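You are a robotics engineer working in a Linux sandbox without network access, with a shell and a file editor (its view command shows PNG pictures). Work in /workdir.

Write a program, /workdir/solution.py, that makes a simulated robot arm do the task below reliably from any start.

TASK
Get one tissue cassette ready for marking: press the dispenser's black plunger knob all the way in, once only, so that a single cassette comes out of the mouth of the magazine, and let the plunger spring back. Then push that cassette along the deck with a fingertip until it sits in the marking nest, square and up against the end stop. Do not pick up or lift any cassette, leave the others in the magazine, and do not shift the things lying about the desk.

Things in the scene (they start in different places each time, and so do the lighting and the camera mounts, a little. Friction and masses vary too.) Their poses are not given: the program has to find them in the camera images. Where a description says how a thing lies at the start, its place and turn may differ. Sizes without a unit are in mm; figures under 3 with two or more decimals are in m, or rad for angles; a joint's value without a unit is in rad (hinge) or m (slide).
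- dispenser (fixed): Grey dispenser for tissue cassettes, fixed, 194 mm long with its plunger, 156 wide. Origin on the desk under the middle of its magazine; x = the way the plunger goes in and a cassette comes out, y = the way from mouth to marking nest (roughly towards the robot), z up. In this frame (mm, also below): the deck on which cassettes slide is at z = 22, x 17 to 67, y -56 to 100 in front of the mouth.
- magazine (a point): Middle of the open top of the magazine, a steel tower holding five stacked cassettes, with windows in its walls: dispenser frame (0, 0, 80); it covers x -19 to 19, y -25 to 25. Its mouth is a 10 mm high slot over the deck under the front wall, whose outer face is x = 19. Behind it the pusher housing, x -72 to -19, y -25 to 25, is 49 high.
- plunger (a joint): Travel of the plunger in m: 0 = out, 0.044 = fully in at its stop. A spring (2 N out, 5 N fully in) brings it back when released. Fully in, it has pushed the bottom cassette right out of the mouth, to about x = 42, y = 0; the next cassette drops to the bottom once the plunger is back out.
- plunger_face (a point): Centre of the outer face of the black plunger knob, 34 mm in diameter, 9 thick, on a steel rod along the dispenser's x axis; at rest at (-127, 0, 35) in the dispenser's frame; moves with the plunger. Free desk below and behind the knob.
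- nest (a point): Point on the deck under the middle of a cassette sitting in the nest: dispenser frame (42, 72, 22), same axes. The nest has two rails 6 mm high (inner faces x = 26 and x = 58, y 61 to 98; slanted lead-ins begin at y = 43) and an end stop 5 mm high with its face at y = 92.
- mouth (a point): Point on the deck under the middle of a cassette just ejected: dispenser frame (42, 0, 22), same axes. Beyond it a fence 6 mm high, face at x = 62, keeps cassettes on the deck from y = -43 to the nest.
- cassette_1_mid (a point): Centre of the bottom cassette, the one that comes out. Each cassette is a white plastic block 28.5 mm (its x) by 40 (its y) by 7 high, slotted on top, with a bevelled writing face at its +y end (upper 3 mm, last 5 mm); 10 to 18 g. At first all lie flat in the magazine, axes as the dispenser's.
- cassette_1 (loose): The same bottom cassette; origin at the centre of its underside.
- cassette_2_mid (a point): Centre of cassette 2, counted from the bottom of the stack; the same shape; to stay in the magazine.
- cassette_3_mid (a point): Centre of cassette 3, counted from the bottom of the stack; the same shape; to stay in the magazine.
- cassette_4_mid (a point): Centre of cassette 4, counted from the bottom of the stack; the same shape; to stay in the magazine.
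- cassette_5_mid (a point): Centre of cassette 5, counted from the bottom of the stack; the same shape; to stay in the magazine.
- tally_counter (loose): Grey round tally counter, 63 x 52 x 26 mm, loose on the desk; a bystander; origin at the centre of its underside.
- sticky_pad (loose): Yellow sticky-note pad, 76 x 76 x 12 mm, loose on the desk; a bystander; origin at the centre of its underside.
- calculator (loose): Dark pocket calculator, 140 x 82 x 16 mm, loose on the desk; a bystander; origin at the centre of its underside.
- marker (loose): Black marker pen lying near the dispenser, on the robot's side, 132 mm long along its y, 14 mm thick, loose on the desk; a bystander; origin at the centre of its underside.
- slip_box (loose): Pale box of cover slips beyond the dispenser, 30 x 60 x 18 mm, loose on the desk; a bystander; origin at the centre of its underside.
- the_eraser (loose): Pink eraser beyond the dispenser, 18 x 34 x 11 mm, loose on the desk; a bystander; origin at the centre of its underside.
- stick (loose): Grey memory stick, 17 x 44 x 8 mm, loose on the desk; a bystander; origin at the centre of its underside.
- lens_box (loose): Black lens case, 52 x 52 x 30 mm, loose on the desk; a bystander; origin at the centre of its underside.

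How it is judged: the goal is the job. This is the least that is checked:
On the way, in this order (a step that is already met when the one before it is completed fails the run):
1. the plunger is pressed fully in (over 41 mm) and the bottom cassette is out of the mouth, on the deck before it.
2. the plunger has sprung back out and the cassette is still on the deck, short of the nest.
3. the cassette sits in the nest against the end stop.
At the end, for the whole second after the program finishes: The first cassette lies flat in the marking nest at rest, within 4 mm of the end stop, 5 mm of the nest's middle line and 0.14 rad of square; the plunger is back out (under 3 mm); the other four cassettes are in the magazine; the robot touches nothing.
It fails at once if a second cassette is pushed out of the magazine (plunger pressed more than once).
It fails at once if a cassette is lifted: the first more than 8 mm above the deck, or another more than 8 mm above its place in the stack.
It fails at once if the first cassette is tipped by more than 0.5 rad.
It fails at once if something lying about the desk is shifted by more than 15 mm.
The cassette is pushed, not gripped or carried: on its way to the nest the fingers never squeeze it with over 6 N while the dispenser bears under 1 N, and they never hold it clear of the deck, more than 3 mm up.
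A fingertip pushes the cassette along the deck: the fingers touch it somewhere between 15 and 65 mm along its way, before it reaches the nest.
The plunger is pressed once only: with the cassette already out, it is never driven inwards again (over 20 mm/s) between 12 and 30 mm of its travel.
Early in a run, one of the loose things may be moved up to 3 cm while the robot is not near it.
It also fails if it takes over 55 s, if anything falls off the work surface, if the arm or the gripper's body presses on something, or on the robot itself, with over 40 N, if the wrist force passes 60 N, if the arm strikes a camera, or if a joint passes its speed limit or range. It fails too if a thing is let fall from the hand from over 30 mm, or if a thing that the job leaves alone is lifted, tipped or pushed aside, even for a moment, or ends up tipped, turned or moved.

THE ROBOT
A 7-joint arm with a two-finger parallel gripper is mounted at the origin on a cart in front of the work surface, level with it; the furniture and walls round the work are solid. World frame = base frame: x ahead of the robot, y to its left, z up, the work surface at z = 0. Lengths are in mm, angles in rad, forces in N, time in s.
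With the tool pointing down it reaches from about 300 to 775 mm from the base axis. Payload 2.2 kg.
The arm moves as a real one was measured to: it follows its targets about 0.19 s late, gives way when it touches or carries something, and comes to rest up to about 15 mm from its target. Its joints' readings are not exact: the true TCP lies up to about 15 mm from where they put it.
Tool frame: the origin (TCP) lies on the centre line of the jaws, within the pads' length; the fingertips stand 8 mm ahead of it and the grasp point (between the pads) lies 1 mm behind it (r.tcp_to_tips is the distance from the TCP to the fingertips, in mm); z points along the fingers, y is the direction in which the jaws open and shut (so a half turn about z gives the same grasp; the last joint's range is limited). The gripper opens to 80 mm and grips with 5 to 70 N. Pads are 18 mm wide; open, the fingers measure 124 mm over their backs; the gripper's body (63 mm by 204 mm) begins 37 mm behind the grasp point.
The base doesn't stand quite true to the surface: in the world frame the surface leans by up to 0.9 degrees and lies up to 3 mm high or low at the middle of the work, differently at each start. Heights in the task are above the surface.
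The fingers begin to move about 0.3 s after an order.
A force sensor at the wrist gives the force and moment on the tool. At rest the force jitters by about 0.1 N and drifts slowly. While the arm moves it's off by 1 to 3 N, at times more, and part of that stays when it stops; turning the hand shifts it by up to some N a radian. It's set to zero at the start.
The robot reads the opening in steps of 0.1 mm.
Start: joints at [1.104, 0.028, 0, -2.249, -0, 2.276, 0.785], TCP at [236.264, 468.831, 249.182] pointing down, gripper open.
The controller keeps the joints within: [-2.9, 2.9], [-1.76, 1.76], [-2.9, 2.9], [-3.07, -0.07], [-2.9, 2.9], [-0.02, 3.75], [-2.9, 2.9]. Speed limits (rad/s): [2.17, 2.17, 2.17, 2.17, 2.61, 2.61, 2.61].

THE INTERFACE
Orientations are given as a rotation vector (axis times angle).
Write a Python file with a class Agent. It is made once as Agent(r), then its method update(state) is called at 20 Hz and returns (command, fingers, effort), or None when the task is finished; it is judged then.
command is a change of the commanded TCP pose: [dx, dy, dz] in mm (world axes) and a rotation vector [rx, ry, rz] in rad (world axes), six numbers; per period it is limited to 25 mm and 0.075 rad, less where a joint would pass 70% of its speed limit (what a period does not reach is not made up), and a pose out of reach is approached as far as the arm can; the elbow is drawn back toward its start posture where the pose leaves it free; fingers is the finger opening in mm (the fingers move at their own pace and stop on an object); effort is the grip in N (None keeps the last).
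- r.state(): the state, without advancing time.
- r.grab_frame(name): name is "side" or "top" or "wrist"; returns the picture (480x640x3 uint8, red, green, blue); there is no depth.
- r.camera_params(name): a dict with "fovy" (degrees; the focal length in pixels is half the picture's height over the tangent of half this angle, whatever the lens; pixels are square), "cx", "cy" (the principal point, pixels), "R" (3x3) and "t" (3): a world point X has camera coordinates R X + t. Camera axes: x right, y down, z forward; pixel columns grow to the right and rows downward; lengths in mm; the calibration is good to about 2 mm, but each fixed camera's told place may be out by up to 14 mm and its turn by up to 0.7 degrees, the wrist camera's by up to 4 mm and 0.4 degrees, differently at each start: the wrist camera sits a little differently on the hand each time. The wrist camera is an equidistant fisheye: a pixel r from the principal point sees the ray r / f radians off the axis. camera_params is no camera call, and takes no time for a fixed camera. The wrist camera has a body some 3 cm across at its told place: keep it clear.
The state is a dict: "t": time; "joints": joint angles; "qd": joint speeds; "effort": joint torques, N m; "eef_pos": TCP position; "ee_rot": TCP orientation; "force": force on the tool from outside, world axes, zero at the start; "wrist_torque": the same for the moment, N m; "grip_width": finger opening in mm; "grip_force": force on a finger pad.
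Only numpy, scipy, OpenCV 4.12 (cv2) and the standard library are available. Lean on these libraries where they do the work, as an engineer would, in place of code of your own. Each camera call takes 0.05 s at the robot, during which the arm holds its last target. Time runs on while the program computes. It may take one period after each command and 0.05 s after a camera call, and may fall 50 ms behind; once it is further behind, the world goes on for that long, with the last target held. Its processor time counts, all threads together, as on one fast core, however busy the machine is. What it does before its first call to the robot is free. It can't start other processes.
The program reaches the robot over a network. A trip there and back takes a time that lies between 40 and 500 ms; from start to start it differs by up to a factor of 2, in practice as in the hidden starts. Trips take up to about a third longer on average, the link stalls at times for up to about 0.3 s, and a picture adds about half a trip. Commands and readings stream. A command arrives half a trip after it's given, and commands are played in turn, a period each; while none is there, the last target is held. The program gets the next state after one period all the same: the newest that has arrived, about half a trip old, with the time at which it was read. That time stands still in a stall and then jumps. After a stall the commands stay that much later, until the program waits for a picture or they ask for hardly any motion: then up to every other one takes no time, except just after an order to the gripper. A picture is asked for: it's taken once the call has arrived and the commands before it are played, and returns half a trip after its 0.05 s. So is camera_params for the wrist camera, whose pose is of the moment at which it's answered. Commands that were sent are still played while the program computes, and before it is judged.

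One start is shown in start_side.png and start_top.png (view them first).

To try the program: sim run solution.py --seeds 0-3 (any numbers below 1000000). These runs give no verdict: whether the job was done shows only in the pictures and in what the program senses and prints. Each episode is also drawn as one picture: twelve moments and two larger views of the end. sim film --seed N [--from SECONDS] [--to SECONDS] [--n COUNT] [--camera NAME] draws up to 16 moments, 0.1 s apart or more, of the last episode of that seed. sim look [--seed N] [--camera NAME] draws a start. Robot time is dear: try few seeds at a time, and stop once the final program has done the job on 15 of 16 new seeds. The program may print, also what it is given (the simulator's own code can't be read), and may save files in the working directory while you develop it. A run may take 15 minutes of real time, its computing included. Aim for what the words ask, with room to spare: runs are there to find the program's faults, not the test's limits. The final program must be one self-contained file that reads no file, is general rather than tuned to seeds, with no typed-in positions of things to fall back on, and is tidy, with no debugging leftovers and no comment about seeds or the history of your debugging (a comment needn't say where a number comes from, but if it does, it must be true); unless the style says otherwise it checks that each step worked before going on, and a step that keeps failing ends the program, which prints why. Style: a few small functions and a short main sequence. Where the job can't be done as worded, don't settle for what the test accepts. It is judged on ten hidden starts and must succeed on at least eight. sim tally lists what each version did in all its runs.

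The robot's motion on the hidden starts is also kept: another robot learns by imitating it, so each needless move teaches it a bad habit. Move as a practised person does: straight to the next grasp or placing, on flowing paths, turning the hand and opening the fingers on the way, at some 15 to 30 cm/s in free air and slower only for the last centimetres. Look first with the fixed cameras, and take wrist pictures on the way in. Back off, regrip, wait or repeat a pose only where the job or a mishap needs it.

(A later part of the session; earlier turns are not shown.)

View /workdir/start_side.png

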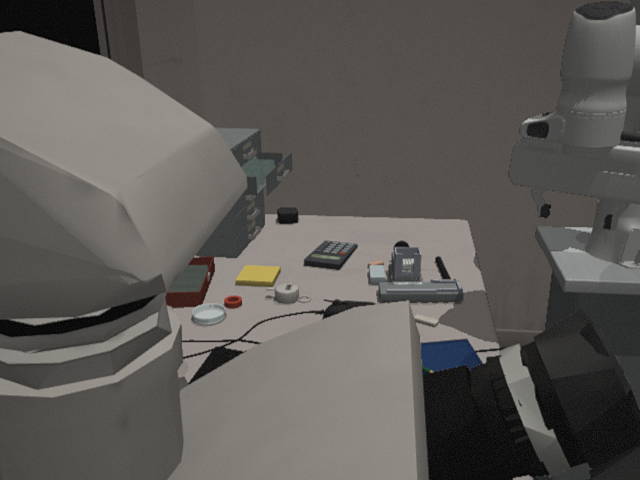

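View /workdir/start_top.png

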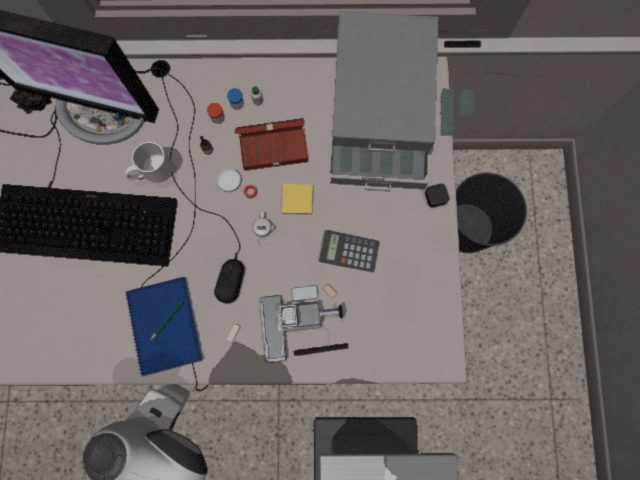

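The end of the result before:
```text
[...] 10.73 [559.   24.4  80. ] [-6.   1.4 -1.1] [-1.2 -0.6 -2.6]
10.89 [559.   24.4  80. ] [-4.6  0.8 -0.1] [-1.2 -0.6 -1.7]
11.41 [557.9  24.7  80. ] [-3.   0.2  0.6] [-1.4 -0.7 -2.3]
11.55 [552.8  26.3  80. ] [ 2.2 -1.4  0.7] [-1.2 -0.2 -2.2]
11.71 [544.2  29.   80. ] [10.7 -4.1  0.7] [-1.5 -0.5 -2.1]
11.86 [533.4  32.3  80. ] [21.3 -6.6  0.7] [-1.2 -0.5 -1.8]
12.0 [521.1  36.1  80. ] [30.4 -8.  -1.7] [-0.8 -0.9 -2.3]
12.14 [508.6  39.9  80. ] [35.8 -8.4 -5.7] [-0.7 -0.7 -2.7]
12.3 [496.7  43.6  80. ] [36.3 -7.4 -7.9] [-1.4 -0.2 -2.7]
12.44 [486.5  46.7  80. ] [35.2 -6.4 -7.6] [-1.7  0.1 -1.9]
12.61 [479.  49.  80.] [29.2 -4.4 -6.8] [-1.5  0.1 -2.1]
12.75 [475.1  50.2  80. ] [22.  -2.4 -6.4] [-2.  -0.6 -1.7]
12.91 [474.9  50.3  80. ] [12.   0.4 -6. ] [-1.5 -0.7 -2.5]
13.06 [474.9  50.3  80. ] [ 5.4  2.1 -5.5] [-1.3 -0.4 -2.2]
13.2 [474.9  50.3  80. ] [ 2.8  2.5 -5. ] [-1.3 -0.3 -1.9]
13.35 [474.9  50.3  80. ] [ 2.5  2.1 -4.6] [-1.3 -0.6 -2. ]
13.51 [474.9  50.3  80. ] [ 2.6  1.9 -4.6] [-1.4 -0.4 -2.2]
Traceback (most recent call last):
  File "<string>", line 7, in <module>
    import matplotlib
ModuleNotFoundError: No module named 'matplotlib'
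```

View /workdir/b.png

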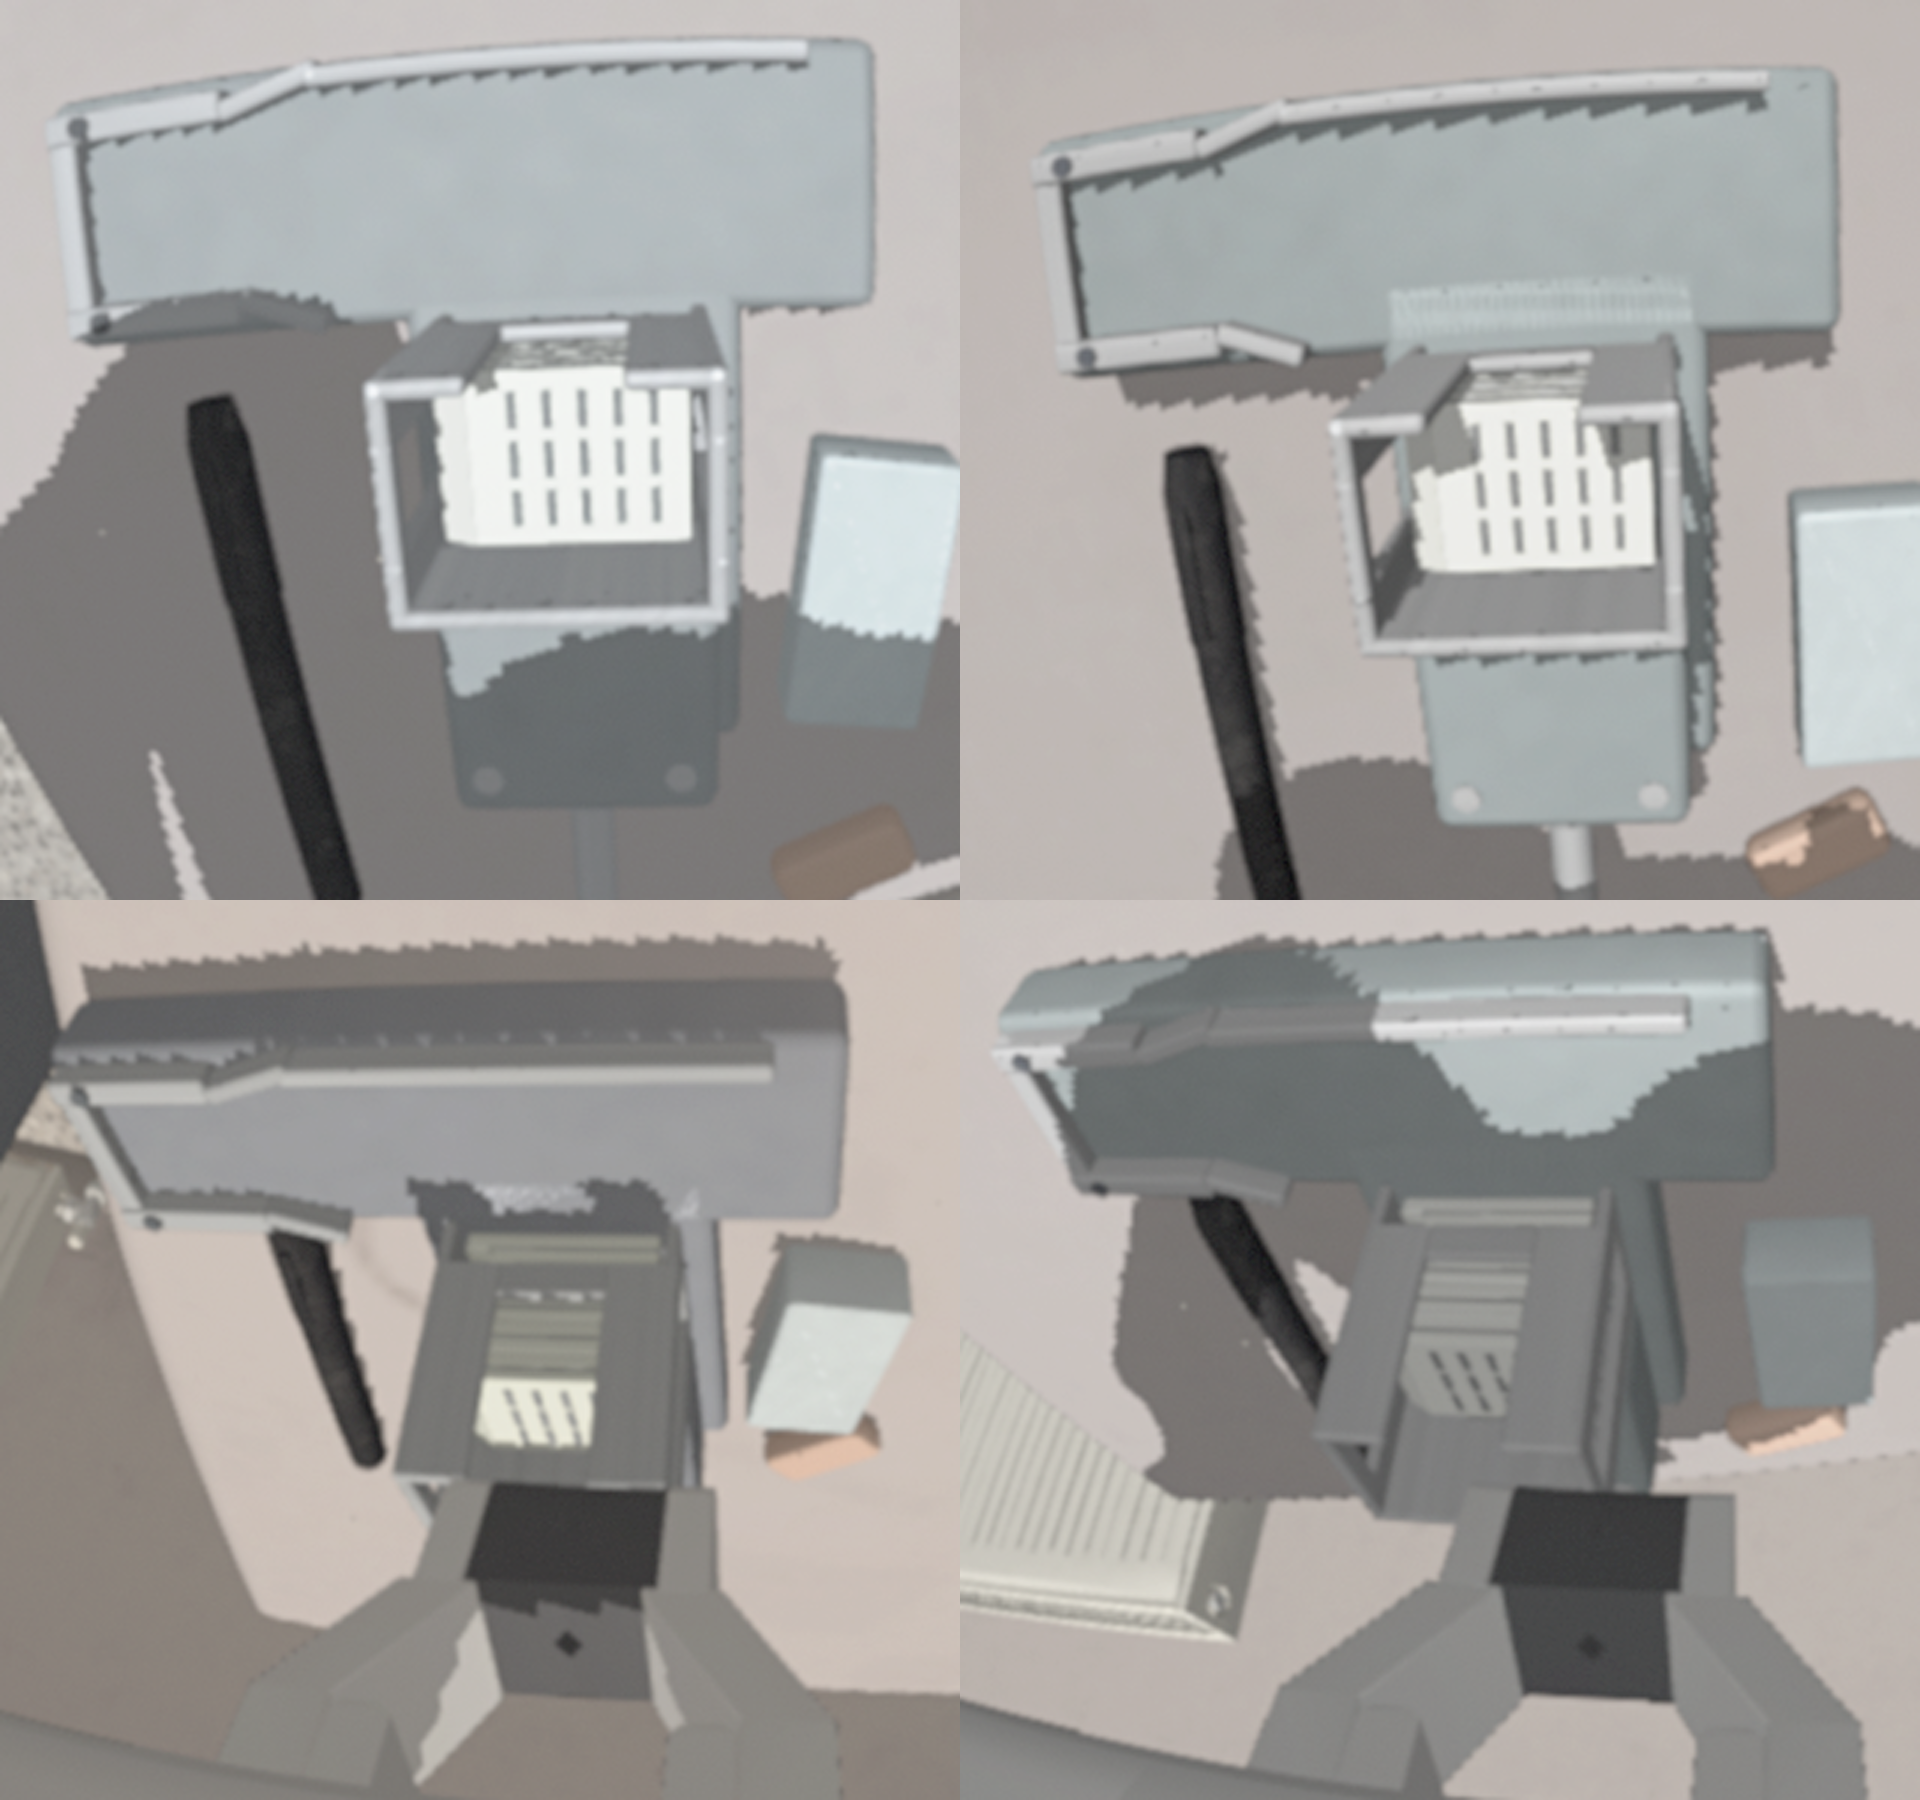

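```bash
cd /workdir; cat > vis.py <<'E'
import cv2
import numpy as np
from scipy.optimize import least_squares
from scipy.spatial.transform import Rotation

def polyline(z, *xy):
    return [((*a, z), (*b, z)) for a, b in zip(xy, xy[1:])]

def rectangle(x0, x1, y0, y1, z):
    return polyline(z, (x0, y0), (x1, y0), (x1, y1), (x0, y1), (x0, y0))

def sample(segments, step):
    points, tangents = [], []
    for a, b in np.array(segments, float):
        length = np.linalg.norm(b - a)
        n = max(int(length / step), 1)
        points.append(a + np.outer((np.arange(n) + 0.5) / n, b - a))
        tangents.append(np.tile((b - a) / length, (n, 1)))
    return np.stack([np.vstack(points), np.vstack(tangents)])

SEG = (
    polyline(21, (17, 43), (17, 30)) + polyline(21, (17, -30), (17, -56), (67, -56))   # deck
    + polyline(1, (67, -54), (67, 98))
    + polyline(28, (62, -43), (62, 43), (58, 61), (58, 92))                       # fence
    + polyline(28, (65, -43), (65, 43)) + polyline(28, (63, 61), (63, 98))
    + polyline(28, (20, 43), (26, 61), (26, 92)) + polyline(28, (21, 61), (21, 98))
    + polyline(27, (26, 92), (58, 92)) + polyline(27, (26, 98), (58, 98))
    + polyline(80, (19, 10), (19, 25), (-19, 25), (-19, -25), (19, -25), (19, -10))
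    + polyline(80, (16, 22), (-16, 22), (-16, -22), (16, -22))
    + [((19, y, 40), (19, y, 80)) for y in (-25, -10, 10, 25)]
    + polyline(48, (-19, 25), (-72, 25), (-72, -25), (-19, -25)))
DISPENSER = sample(SEG, 2.5)
SOLIDS = np.array([[(-18, -24, 0), (18, 24, 79)], [(-71, -24, 0), (-19, 24, 47)], [(18, -55, 0), (66, 99, 20)]])

def project(cam, points):
    f = 240 / np.tan(np.radians(cam["fovy"]) / 2)
    p = points @ cam["R"].T + cam["t"]
    r = np.hypot(p[..., :1], p[..., 1:2]) + 1e-9
    scale = np.arctan2(r, p[..., 2:]) / r if cam.get("fisheye") else 1 / p[..., 2:]
    return f * scale * p[..., :2] + [cam["cx"], cam["cy"]]

def seen_from(cam, pose):
    """The camera, expressed in the frame of a 4x4 pose."""
    return dict(cam, R=cam["R"] @ pose[:3, :3], t=cam["R"] @ pose[:3, 3] + cam["t"])

def make_pose(xyz, rotvec=(0,0,0)):
    pose = np.eye(4)
    pose[:3, :3], pose[:3, 3] = Rotation.from_rotvec(rotvec).as_matrix(), xyz
    return pose

def lookup(image, uv):
    return cv2.remap(image, np.float32(uv), None, cv2.INTER_LINEAR)

def edge_field(image, blur, knee=0.02):
    g = cv2.GaussianBlur(np.log(np.float32(image) + 20), (0, 0), blur)
    gx, gy = cv2.Sobel(g, -1, 1, 0) / 8, cv2.Sobel(g, -1, 0, 1) / 8
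    xx, yy, xy = (cv2.transform(a, np.ones((1, 3)) / 3) for a in (gx * gx, gy * gy, gx * gy))
    return np.dstack([xx - yy, 2 * xy]) / (xx + yy + knee ** 2)[..., None]

def normals(cam, model):
    d = project(cam, model[0] + model[1]) - project(cam, model[0])
    return d[:, ::-1] * [-1, 1] / np.linalg.norm(d, axis=1, keepdims=True)

def edge_match(field, uv, n):
    v = lookup(field, uv)
    return v[..., 0] * (n[:, 0] ** 2 - n[:, 1] ** 2) + v[..., 1] * 2 * n[:, 0] * n[:, 1]

def visible(cam, model, solids=SOLIDS):
    eye = -cam["R"].T @ cam["t"]
    t = (solids[:, :, None] - model[0]) / (eye - model[0] + 1e-9)
    near, far = t.min(1).max(-1), t.max(1).min(-1)
    hidden = ((near < far) & (near > 0)).any(0)
    uv = project(cam, model[0])
    return model[:, ~hidden & (uv > 3).all(1) & (uv < [636, 345]).all(1)]

def grid(*axes):
    return np.stack(np.meshgrid(*axes), -1).reshape(-1, len(axes))

def span(r, step):
    return np.arange(-r, r + 1e-9, step)

def search(field, cam, model, shifts):
    s = edge_match(field, project(cam, model[0] + shifts[:, None]), normals(cam, model)).mean(1)
    return s.max(), shifts[s.argmax()]

def refine(field, cam, model, start, sigma):
    x = np.array(start, float)
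    at = lambda x: seen_from(cam, make_pose(x[:3], x[3:]))
    for reach in (5, 4, 3, 2, 2, 1.5):
        uv, n = project(at(x), model[0]), normals(at(x), model)
        steps = span(2*reach, 0.25)[:, None]
        match = edge_match(field, uv + steps[..., None] * n, n) * np.exp(-0.5 * (steps / reach/1.5) ** 2)
        target, weight = uv + steps[match.argmax(0)] * n, np.clip(match.max(0)*4, 0, 1)
        def residual(x):
            return np.r_[weight * ((project(at(x), model[0]) - target) * n).sum(1), 3*(x - start) / sigma]
        x = least_squares(residual, x, loss="soft_l1", f_scale=0.5, x_scale=sigma, max_nfev=6).x
    off=np.abs(((project(at(x), model[0]) - target) * n).sum(1))
    return x, np.mean((off<1.5)&(weight>.3))

def fit_dispenser(image, cam, guess, reach):
    cam = seen_from(cam, guess)
    model = visible(cam, DISPENSER)
    field = edge_field(image, 2.0, 0.008)
    s, shift = search(field, cam, model[:, ::4], grid(span(reach, 2.5), span(reach, 2.5), span(16, 8)))
    model = visible(seen_from(cam, make_pose(shift)), DISPENSER)
    x, q = refine(edge_field(image, 0.8, 0.03), cam, model, np.r_[shift, 0, 0, 0], np.array([10,10,10,.02,.02,.03]))
    return guess @ make_pose(x[:3], x[3:]), q, s
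def draw(im,cam,models,k=3):
    im=cv2.resize((255*(im/255.)**.7).astype(np.uint8),None,fx=k,fy=k,interpolation=cv2.INTER_CUBIC)
    for c,m in models:
        for u,v in (project(c,m[0])+.5)*k: cv2.circle(im,(int(u),int(v)),1,(255,0,0),-1)
    return im
if __name__=='__main__':
    import pickle,glob,time
    np.set_printoptions(suppress=True,precision=3,linewidth=200)
    out=[]
    for f in sorted(glob.glob('d/e*')):
        p=pickle.load(open(f,'rb')); _,_,o,yaw=p['top']; g=make_pose(o,(0,0,yaw)); print(o,yaw)
        for i in (0,2,3,4):
            im,st,cam=p['pics'][i]; cam=dict(cam,fisheye=True); t=time.process_time()
            T,q,s=fit_dispenser(im,cam,g,35 if i==0 else 10)
            if i==0: g=T
            print(i,T[:3,3],Rotation.from_matrix(T[:3,:3]).as_euler('xyz'),round(q,2),round(s,2),round(time.process_time()-t,2))
            c=seen_from(cam,T); 
            if i in(0,2): out.append(draw(im,c,[(c,visible(c,DISPENSER))])[(120 if i==0 else 450):,180:1300][:780 if i==0 else 600])
    cv2.imwrite('a.png',np.hstack([np.vstack(out[:2]),np.vstack(out[2:4])])[...,::-1])
E
python3 vis.py
```

View /workdir/a.png

```text
[500.623 -36.106   0.   ] 1.2725391777588253
0 [502.162 -42.899   9.517] [-0.014 -0.019  1.301] 0.91 0.64 0.11
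2 [502.247 -47.912   8.725] [-0.024  0.025  1.305] 0.71 0.62 0.05
3 [499.751 -61.913  -3.948] [-0.025 -0.022  1.325] 0.81 0.54 0.04
4 [491.708 -53.916   1.576] [0.007 0.031 1.291] 0.77 0.63 0.04
[432.237 214.06    0.   ] 1.8568951680851733
0 [446.98  197.125  10.436] [-0.003 -0.007  1.86 ] 0.9 0.56 0.1
2 [446.419 204.664   7.38 ] [ 0.012 -0.058  1.87 ] 0.83 0.76 0.05
3 [446.495 207.738  12.802] [-0.026 -0.007  1.895] 0.93 0.8 0.05
4 [444.009 208.754   8.142] [-0.01  -0.044  1.88 ] 0.93 0.84 0.05
[581.769 -25.184   0.   ] 1.311600537878968
0 [578.132 -37.296   0.996] [-0.01  -0.003  1.324] 0.79 0.61 0.1
2 [577.995 -40.328   4.935] [-0.014  0.074  1.349] 0.77 0.6 0.05
3 [571.017 -45.817   0.178] [0.048 0.019 1.268] 0.73 0.66 0.05
4 [579.817 -42.912   3.162] [-0.004  0.027  1.337] 0.68 0.7 0.05
```

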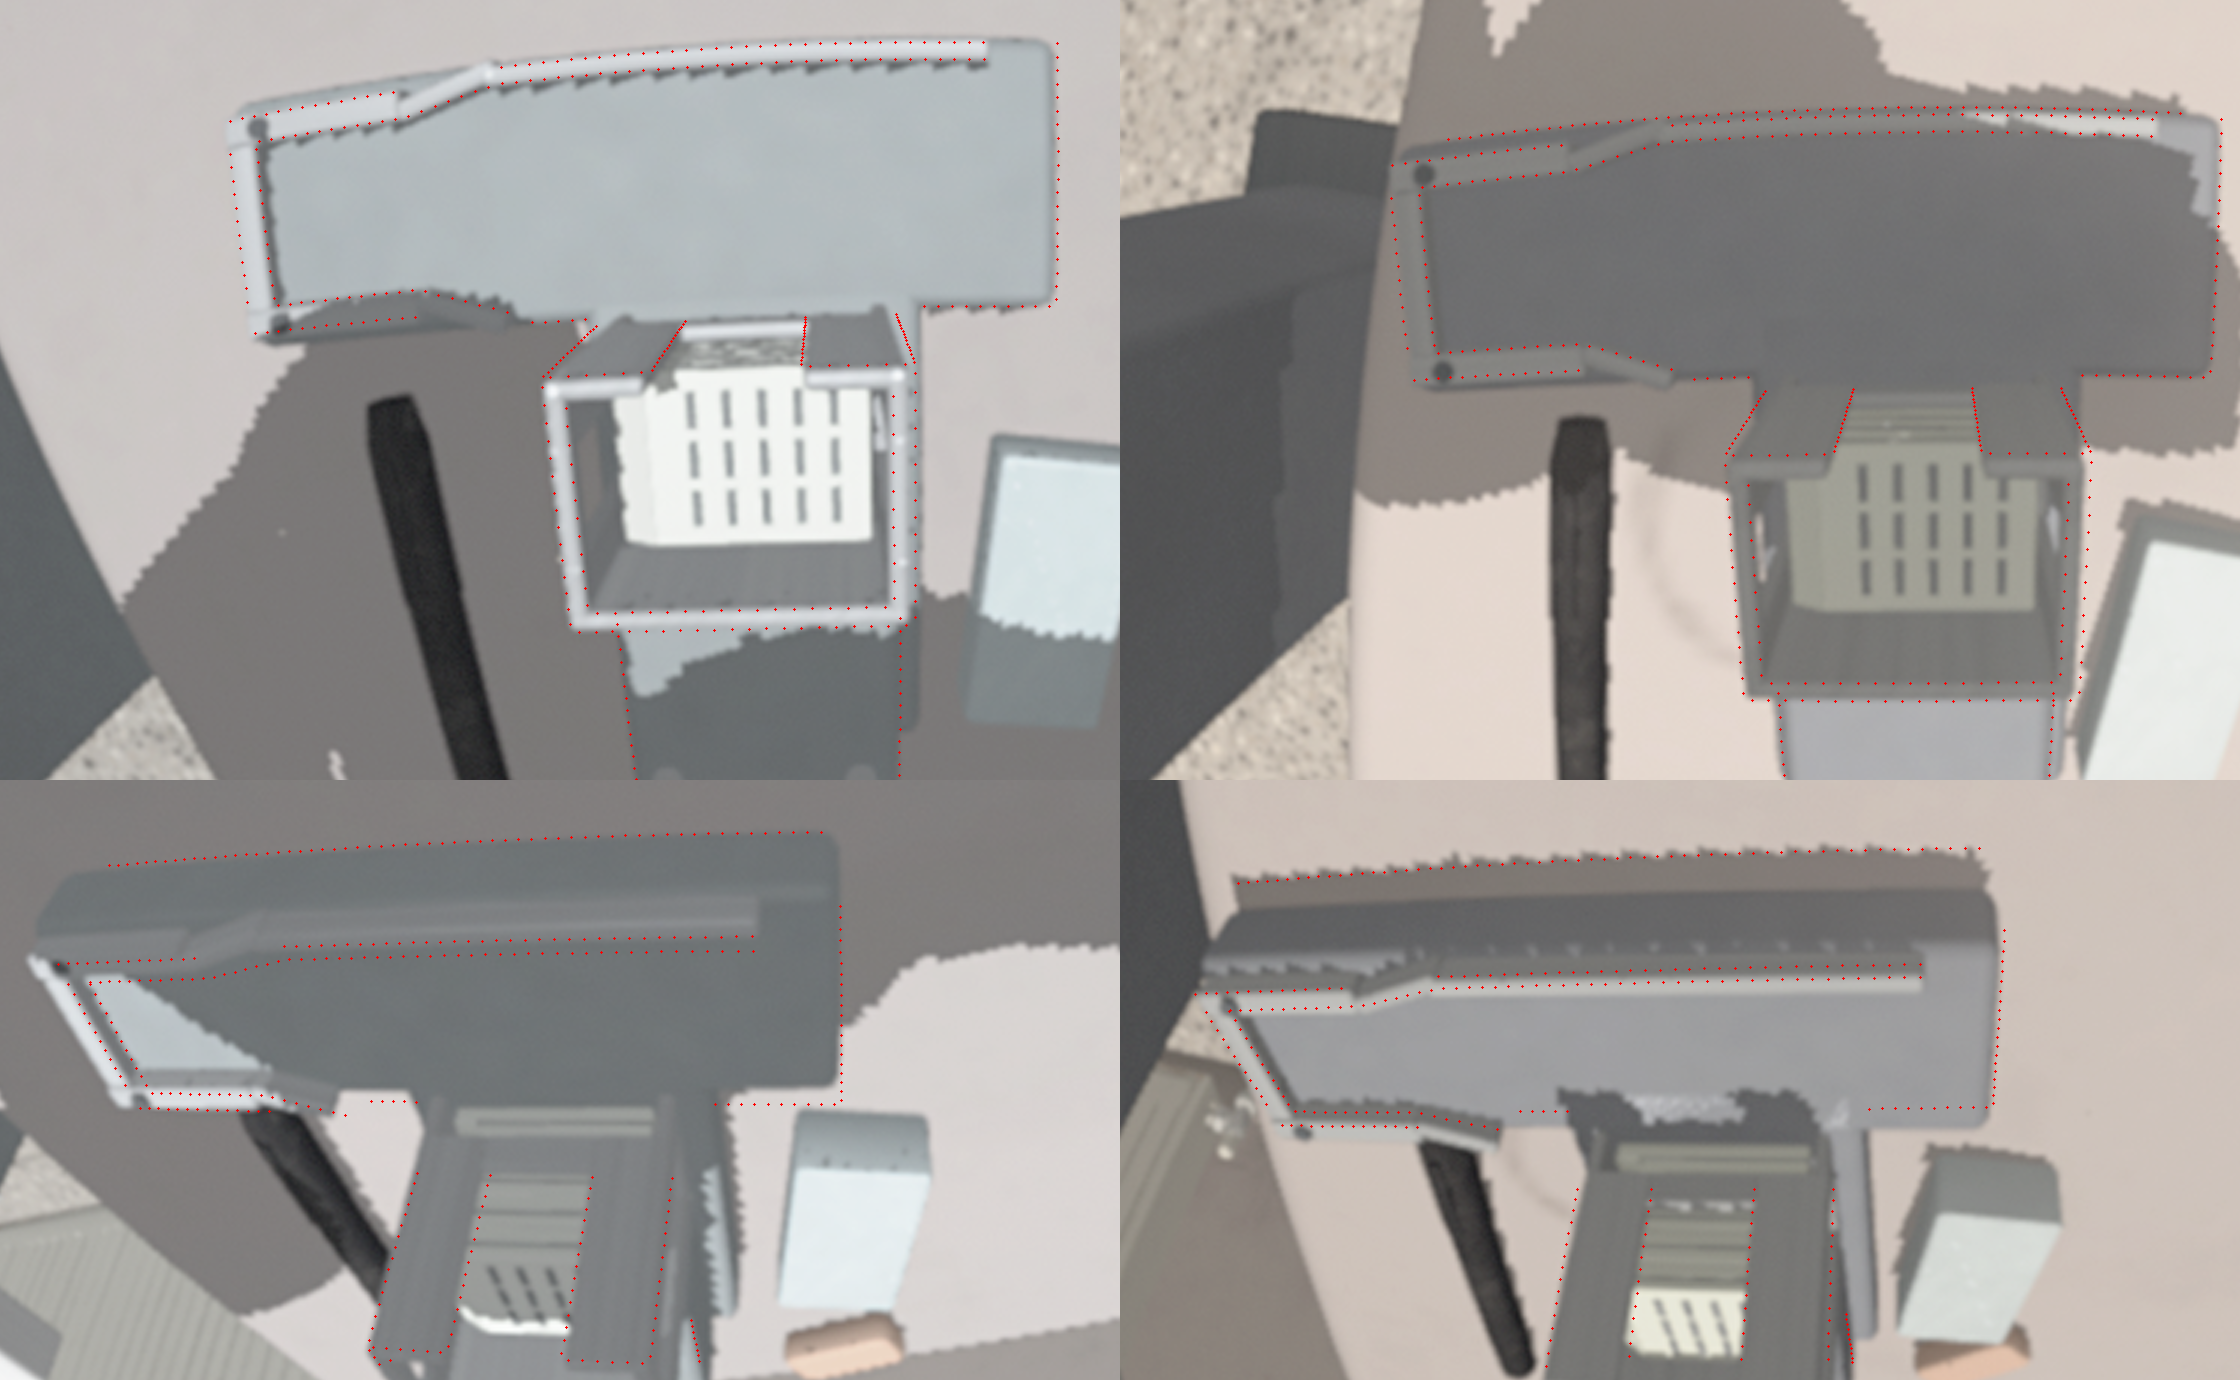

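```bash
cd /workdir; python3 - <<'E'
s=open('vis.py').read()
s=s.replace("    + polyline(1, (67, -54), (67, 98))\n","")
s=s.replace("(19, 10), (19, 25), (-19, 25), (-19, -25), (19, -25), (19, -10)","(18.6, 10), (18.6, 24.5), (-18.6, 24.5), (-18.6, -24.5), (18.6, -24.5), (18.6, -10)")
s=s.replace("[((19, y, 40), (19, y, 80)) for y in (-25, -10, 10, 25)]","[((18.6, y, 40), (18.6, y, 80)) for y in (-24.5, -10, 10, 24.5)]")
a=s.index("def refine"); b=s.index("def draw")
s=s[:a]+'''def refine(field, cam, model, start, sigma):
    x = np.array(start, float)
    at = lambda x: seen_from(cam, make_pose(x[:3], x[3:]))
    for reach in (4, 3, 2, 2, 1.5):
        uv, n = project(at(x), model[0]), normals(at(x), model)
        steps = span(1.5*reach, 0.25)[:, None]
        match = edge_match(field, uv + steps[..., None] * n, n) * np.exp(-0.5 * (steps / reach) ** 2)
        target, weight = uv + steps[match.argmax(0)] * n, np.clip(match.max(0)*4, 0, 1)
        def residual(x):
            return np.r_[weight * ((project(at(x), model[0]) - target) * n).sum(1), 3*(x - start) / sigma]
        x = least_squares(residual, x, loss="soft_l1", f_scale=0.5, x_scale=sigma, max_nfev=5).x
    off=np.abs(((project(at(x), model[0]) - target) * n).sum(1))
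    return x, np.mean((off<1)&(weight>.2))

def fit_dispenser(image, cam, guess, reach):
    cam = seen_from(cam, guess)
    model = visible(cam, DISPENSER)
    shift=np.zeros(3)
    if reach>10:
        s, shift = search(edge_field(image, 2.0, 0.008), cam, model[:, ::4], grid(span(reach, 2.5), span(reach, 2.5), span(18, 6)))
    model = visible(seen_from(cam, make_pose(shift)), DISPENSER)
    s, shift = search(edge_field(image, 1.0, 0.008), cam, model[:, ::2], shift+grid(span(5, 1), span(5, 1), span(6, 1)))
    x, q = refine(edge_field(image, 0.8, 0.03), cam, model, np.r_[shift, 0, 0, 0], np.array([10,10,10,.02,.02,.03]))
    return guess @ make_pose(x[:3], x[3:]), q, s
'''+s[b:]
open('vis.py','w').write(s)
E
python3 vis.py
```

View /workdir/a.png

```text
[500.623 -36.106   0.   ] 1.2725391777588253
0 [501.355 -44.394   7.929] [-0.011 -0.005  1.287] 0.87 0.7 0.17
2 [502.948 -41.831   9.789] [-0.    -0.012  1.293] 0.82 0.69 0.08
3 [502.839 -40.772   9.375] [-0.007 -0.026  1.291] 0.75 0.67 0.07
4 [505.242 -43.231   6.636] [-0.01  -0.011  1.31 ] 0.78 0.63 0.07
[432.237 214.06    0.   ] 1.8568951680851733
0 [447.041 197.176  10.637] [-0.005 -0.007  1.861] 0.92 0.73 0.17
2 [447.404 199.863   9.542] [-0.003 -0.007  1.862] 0.92 0.83 0.05
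3 [449.451 194.32    6.39 ] [-0.002 -0.005  1.863] 0.96 0.9 0.04
4 [449.521 199.772   7.018] [-0.005 -0.006  1.874] 0.99 0.91 0.04
[581.769 -25.184   0.   ] 1.311600537878968
0 [578.37  -37.746   0.794] [-0.028 -0.     1.325] 0.84 0.66 0.14
2 [580.202 -35.196   5.774] [-0.026  0.015  1.349] 0.86 0.64 0.05
3 [577.935 -40.452   2.38 ] [-0.016 -0.001  1.34 ] 0.82 0.74 0.05
4 [579.265 -32.135   5.581] [-0.013 -0.008  1.341] 0.9 0.73 0.04
```

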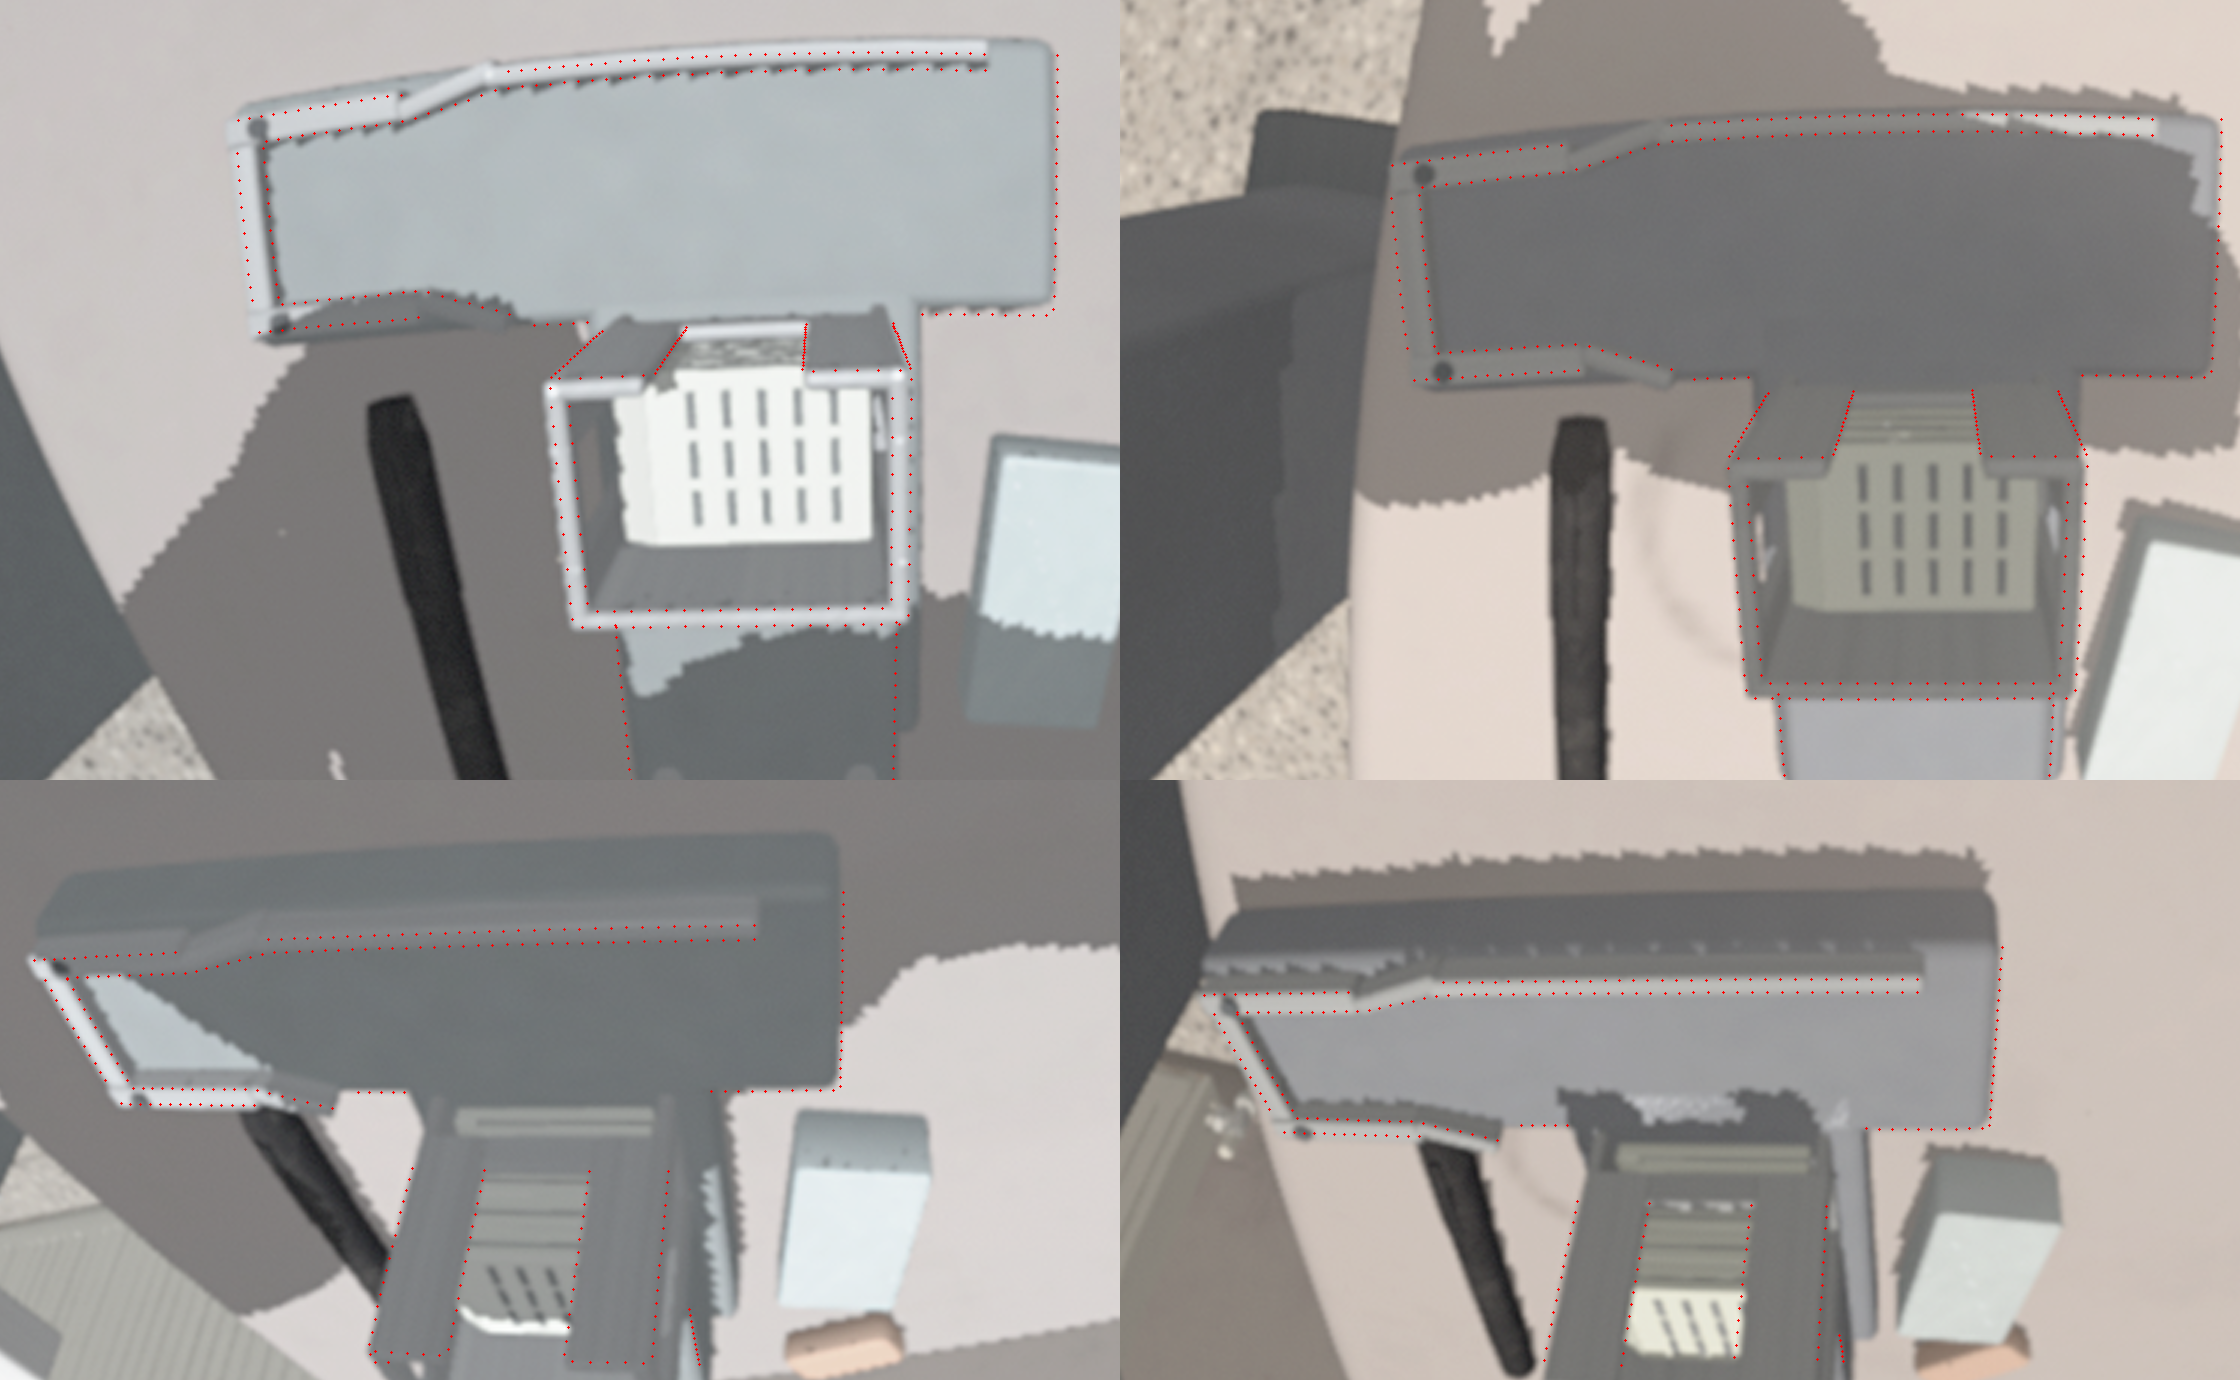

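```bash
cd /workdir; sed -i 's/if i in(0,2): out.append.*/if i in(3,4): out.append(draw(im,c,[(c,visible(c,DISPENSER))])[650:1150,(100 if i==3 else 450):][:,:1120])/; s/np.hstack(\[np.vstack(out\[:2\]),np.vstack(out\[2:4\])\])/np.hstack([np.vstack(out[::2]),np.vstack(out[1::2])])/' vis.py; python3 vis.py >/dev/null; python3 - <<'E'
import numpy as np,pickle,glob
from scipy.spatial.transform import Rotation as Ro
np.set_printoptions(suppress=True,precision=3,linewidth=200)
for f in sorted(glob.glob('/workdir/d/e*')):
  for im,st,c in pickle.load(open(f,'rb'))['pics']:
    R=Ro.from_rotvec(st['ee_rot']).as_matrix(); print(st['joints'],R.T@(-c['R'].T@c['t']-st['eef_pos']),Ro.from_matrix(c['R']@R).as_rotvec())
E
```

View /workdir/a.png

```text
[ 0.207  0.138 -0.359 -2.426  0.087  2.543 -0.702] [ 84.545  15.953 -85.415] [ 0.308  0.308 -1.55 ]
[-0.125  0.228 -0.233 -2.432  0.112  2.635 -0.934] [ 84.515  15.835 -85.398] [ 0.308  0.307 -1.55 ]
[ 0.231  0.397 -0.119 -2.072 -0.422  2.249 -0.07 ] [ 84.522  15.925 -85.315] [ 0.309  0.308 -1.55 ]
[ 0.274  0.516 -0.14  -2.027 -0.422  2.287 -0.026] [ 84.834  15.749 -85.476] [ 0.31   0.308 -1.549]
[ 0.366  0.382 -0.159 -2.274 -0.444  2.359  0.088] [ 84.788  15.768 -85.426] [ 0.309  0.308 -1.549]
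[ 0.572  0.085 -0.202 -2.484  0.021  2.554 -0.711] [ 84.673  15.835 -85.432] [ 0.309  0.308 -1.549]
[ 0.319  0.195 -0.163 -2.475  0.061  2.651 -0.961] [ 84.614  15.831 -85.448] [ 0.309  0.308 -1.55 ]
[ 0.721  0.338 -0.065 -2.163 -0.482  2.285 -0.058] [ 84.906  15.716 -85.47 ] [ 0.31   0.308 -1.549]
[ 0.79   0.46  -0.112 -2.122 -0.482  2.33  -0.011] [ 84.794  15.799 -85.468] [ 0.31   0.308 -1.549]
[ 0.889  0.327 -0.144 -2.365 -0.503  2.399  0.101] [ 84.788  15.771 -85.431] [ 0.309  0.308 -1.549]
[ 0.152  0.335 -0.271 -2.144  0.151  2.475 -0.738] [ 84.463  15.971 -85.397] [ 0.308  0.307 -1.549]
[-0.133  0.402 -0.165 -2.146  0.127  2.524 -0.912] [ 84.428  15.732 -85.346] [ 0.309  0.308 -1.549]
[ 0.275  0.595 -0.166 -1.754 -0.339  2.157 -0.184] [ 84.769  15.796 -85.451] [ 0.309  0.308 -1.549]
[ 0.299  0.704 -0.17  -1.704 -0.339  2.18  -0.147] [ 84.843  15.755 -85.493] [ 0.31   0.308 -1.549]
[ 0.388  0.546 -0.191 -2.    -0.362  2.281 -0.04 ] [ 84.768  15.796 -85.429] [ 0.309  0.308 -1.549]
```

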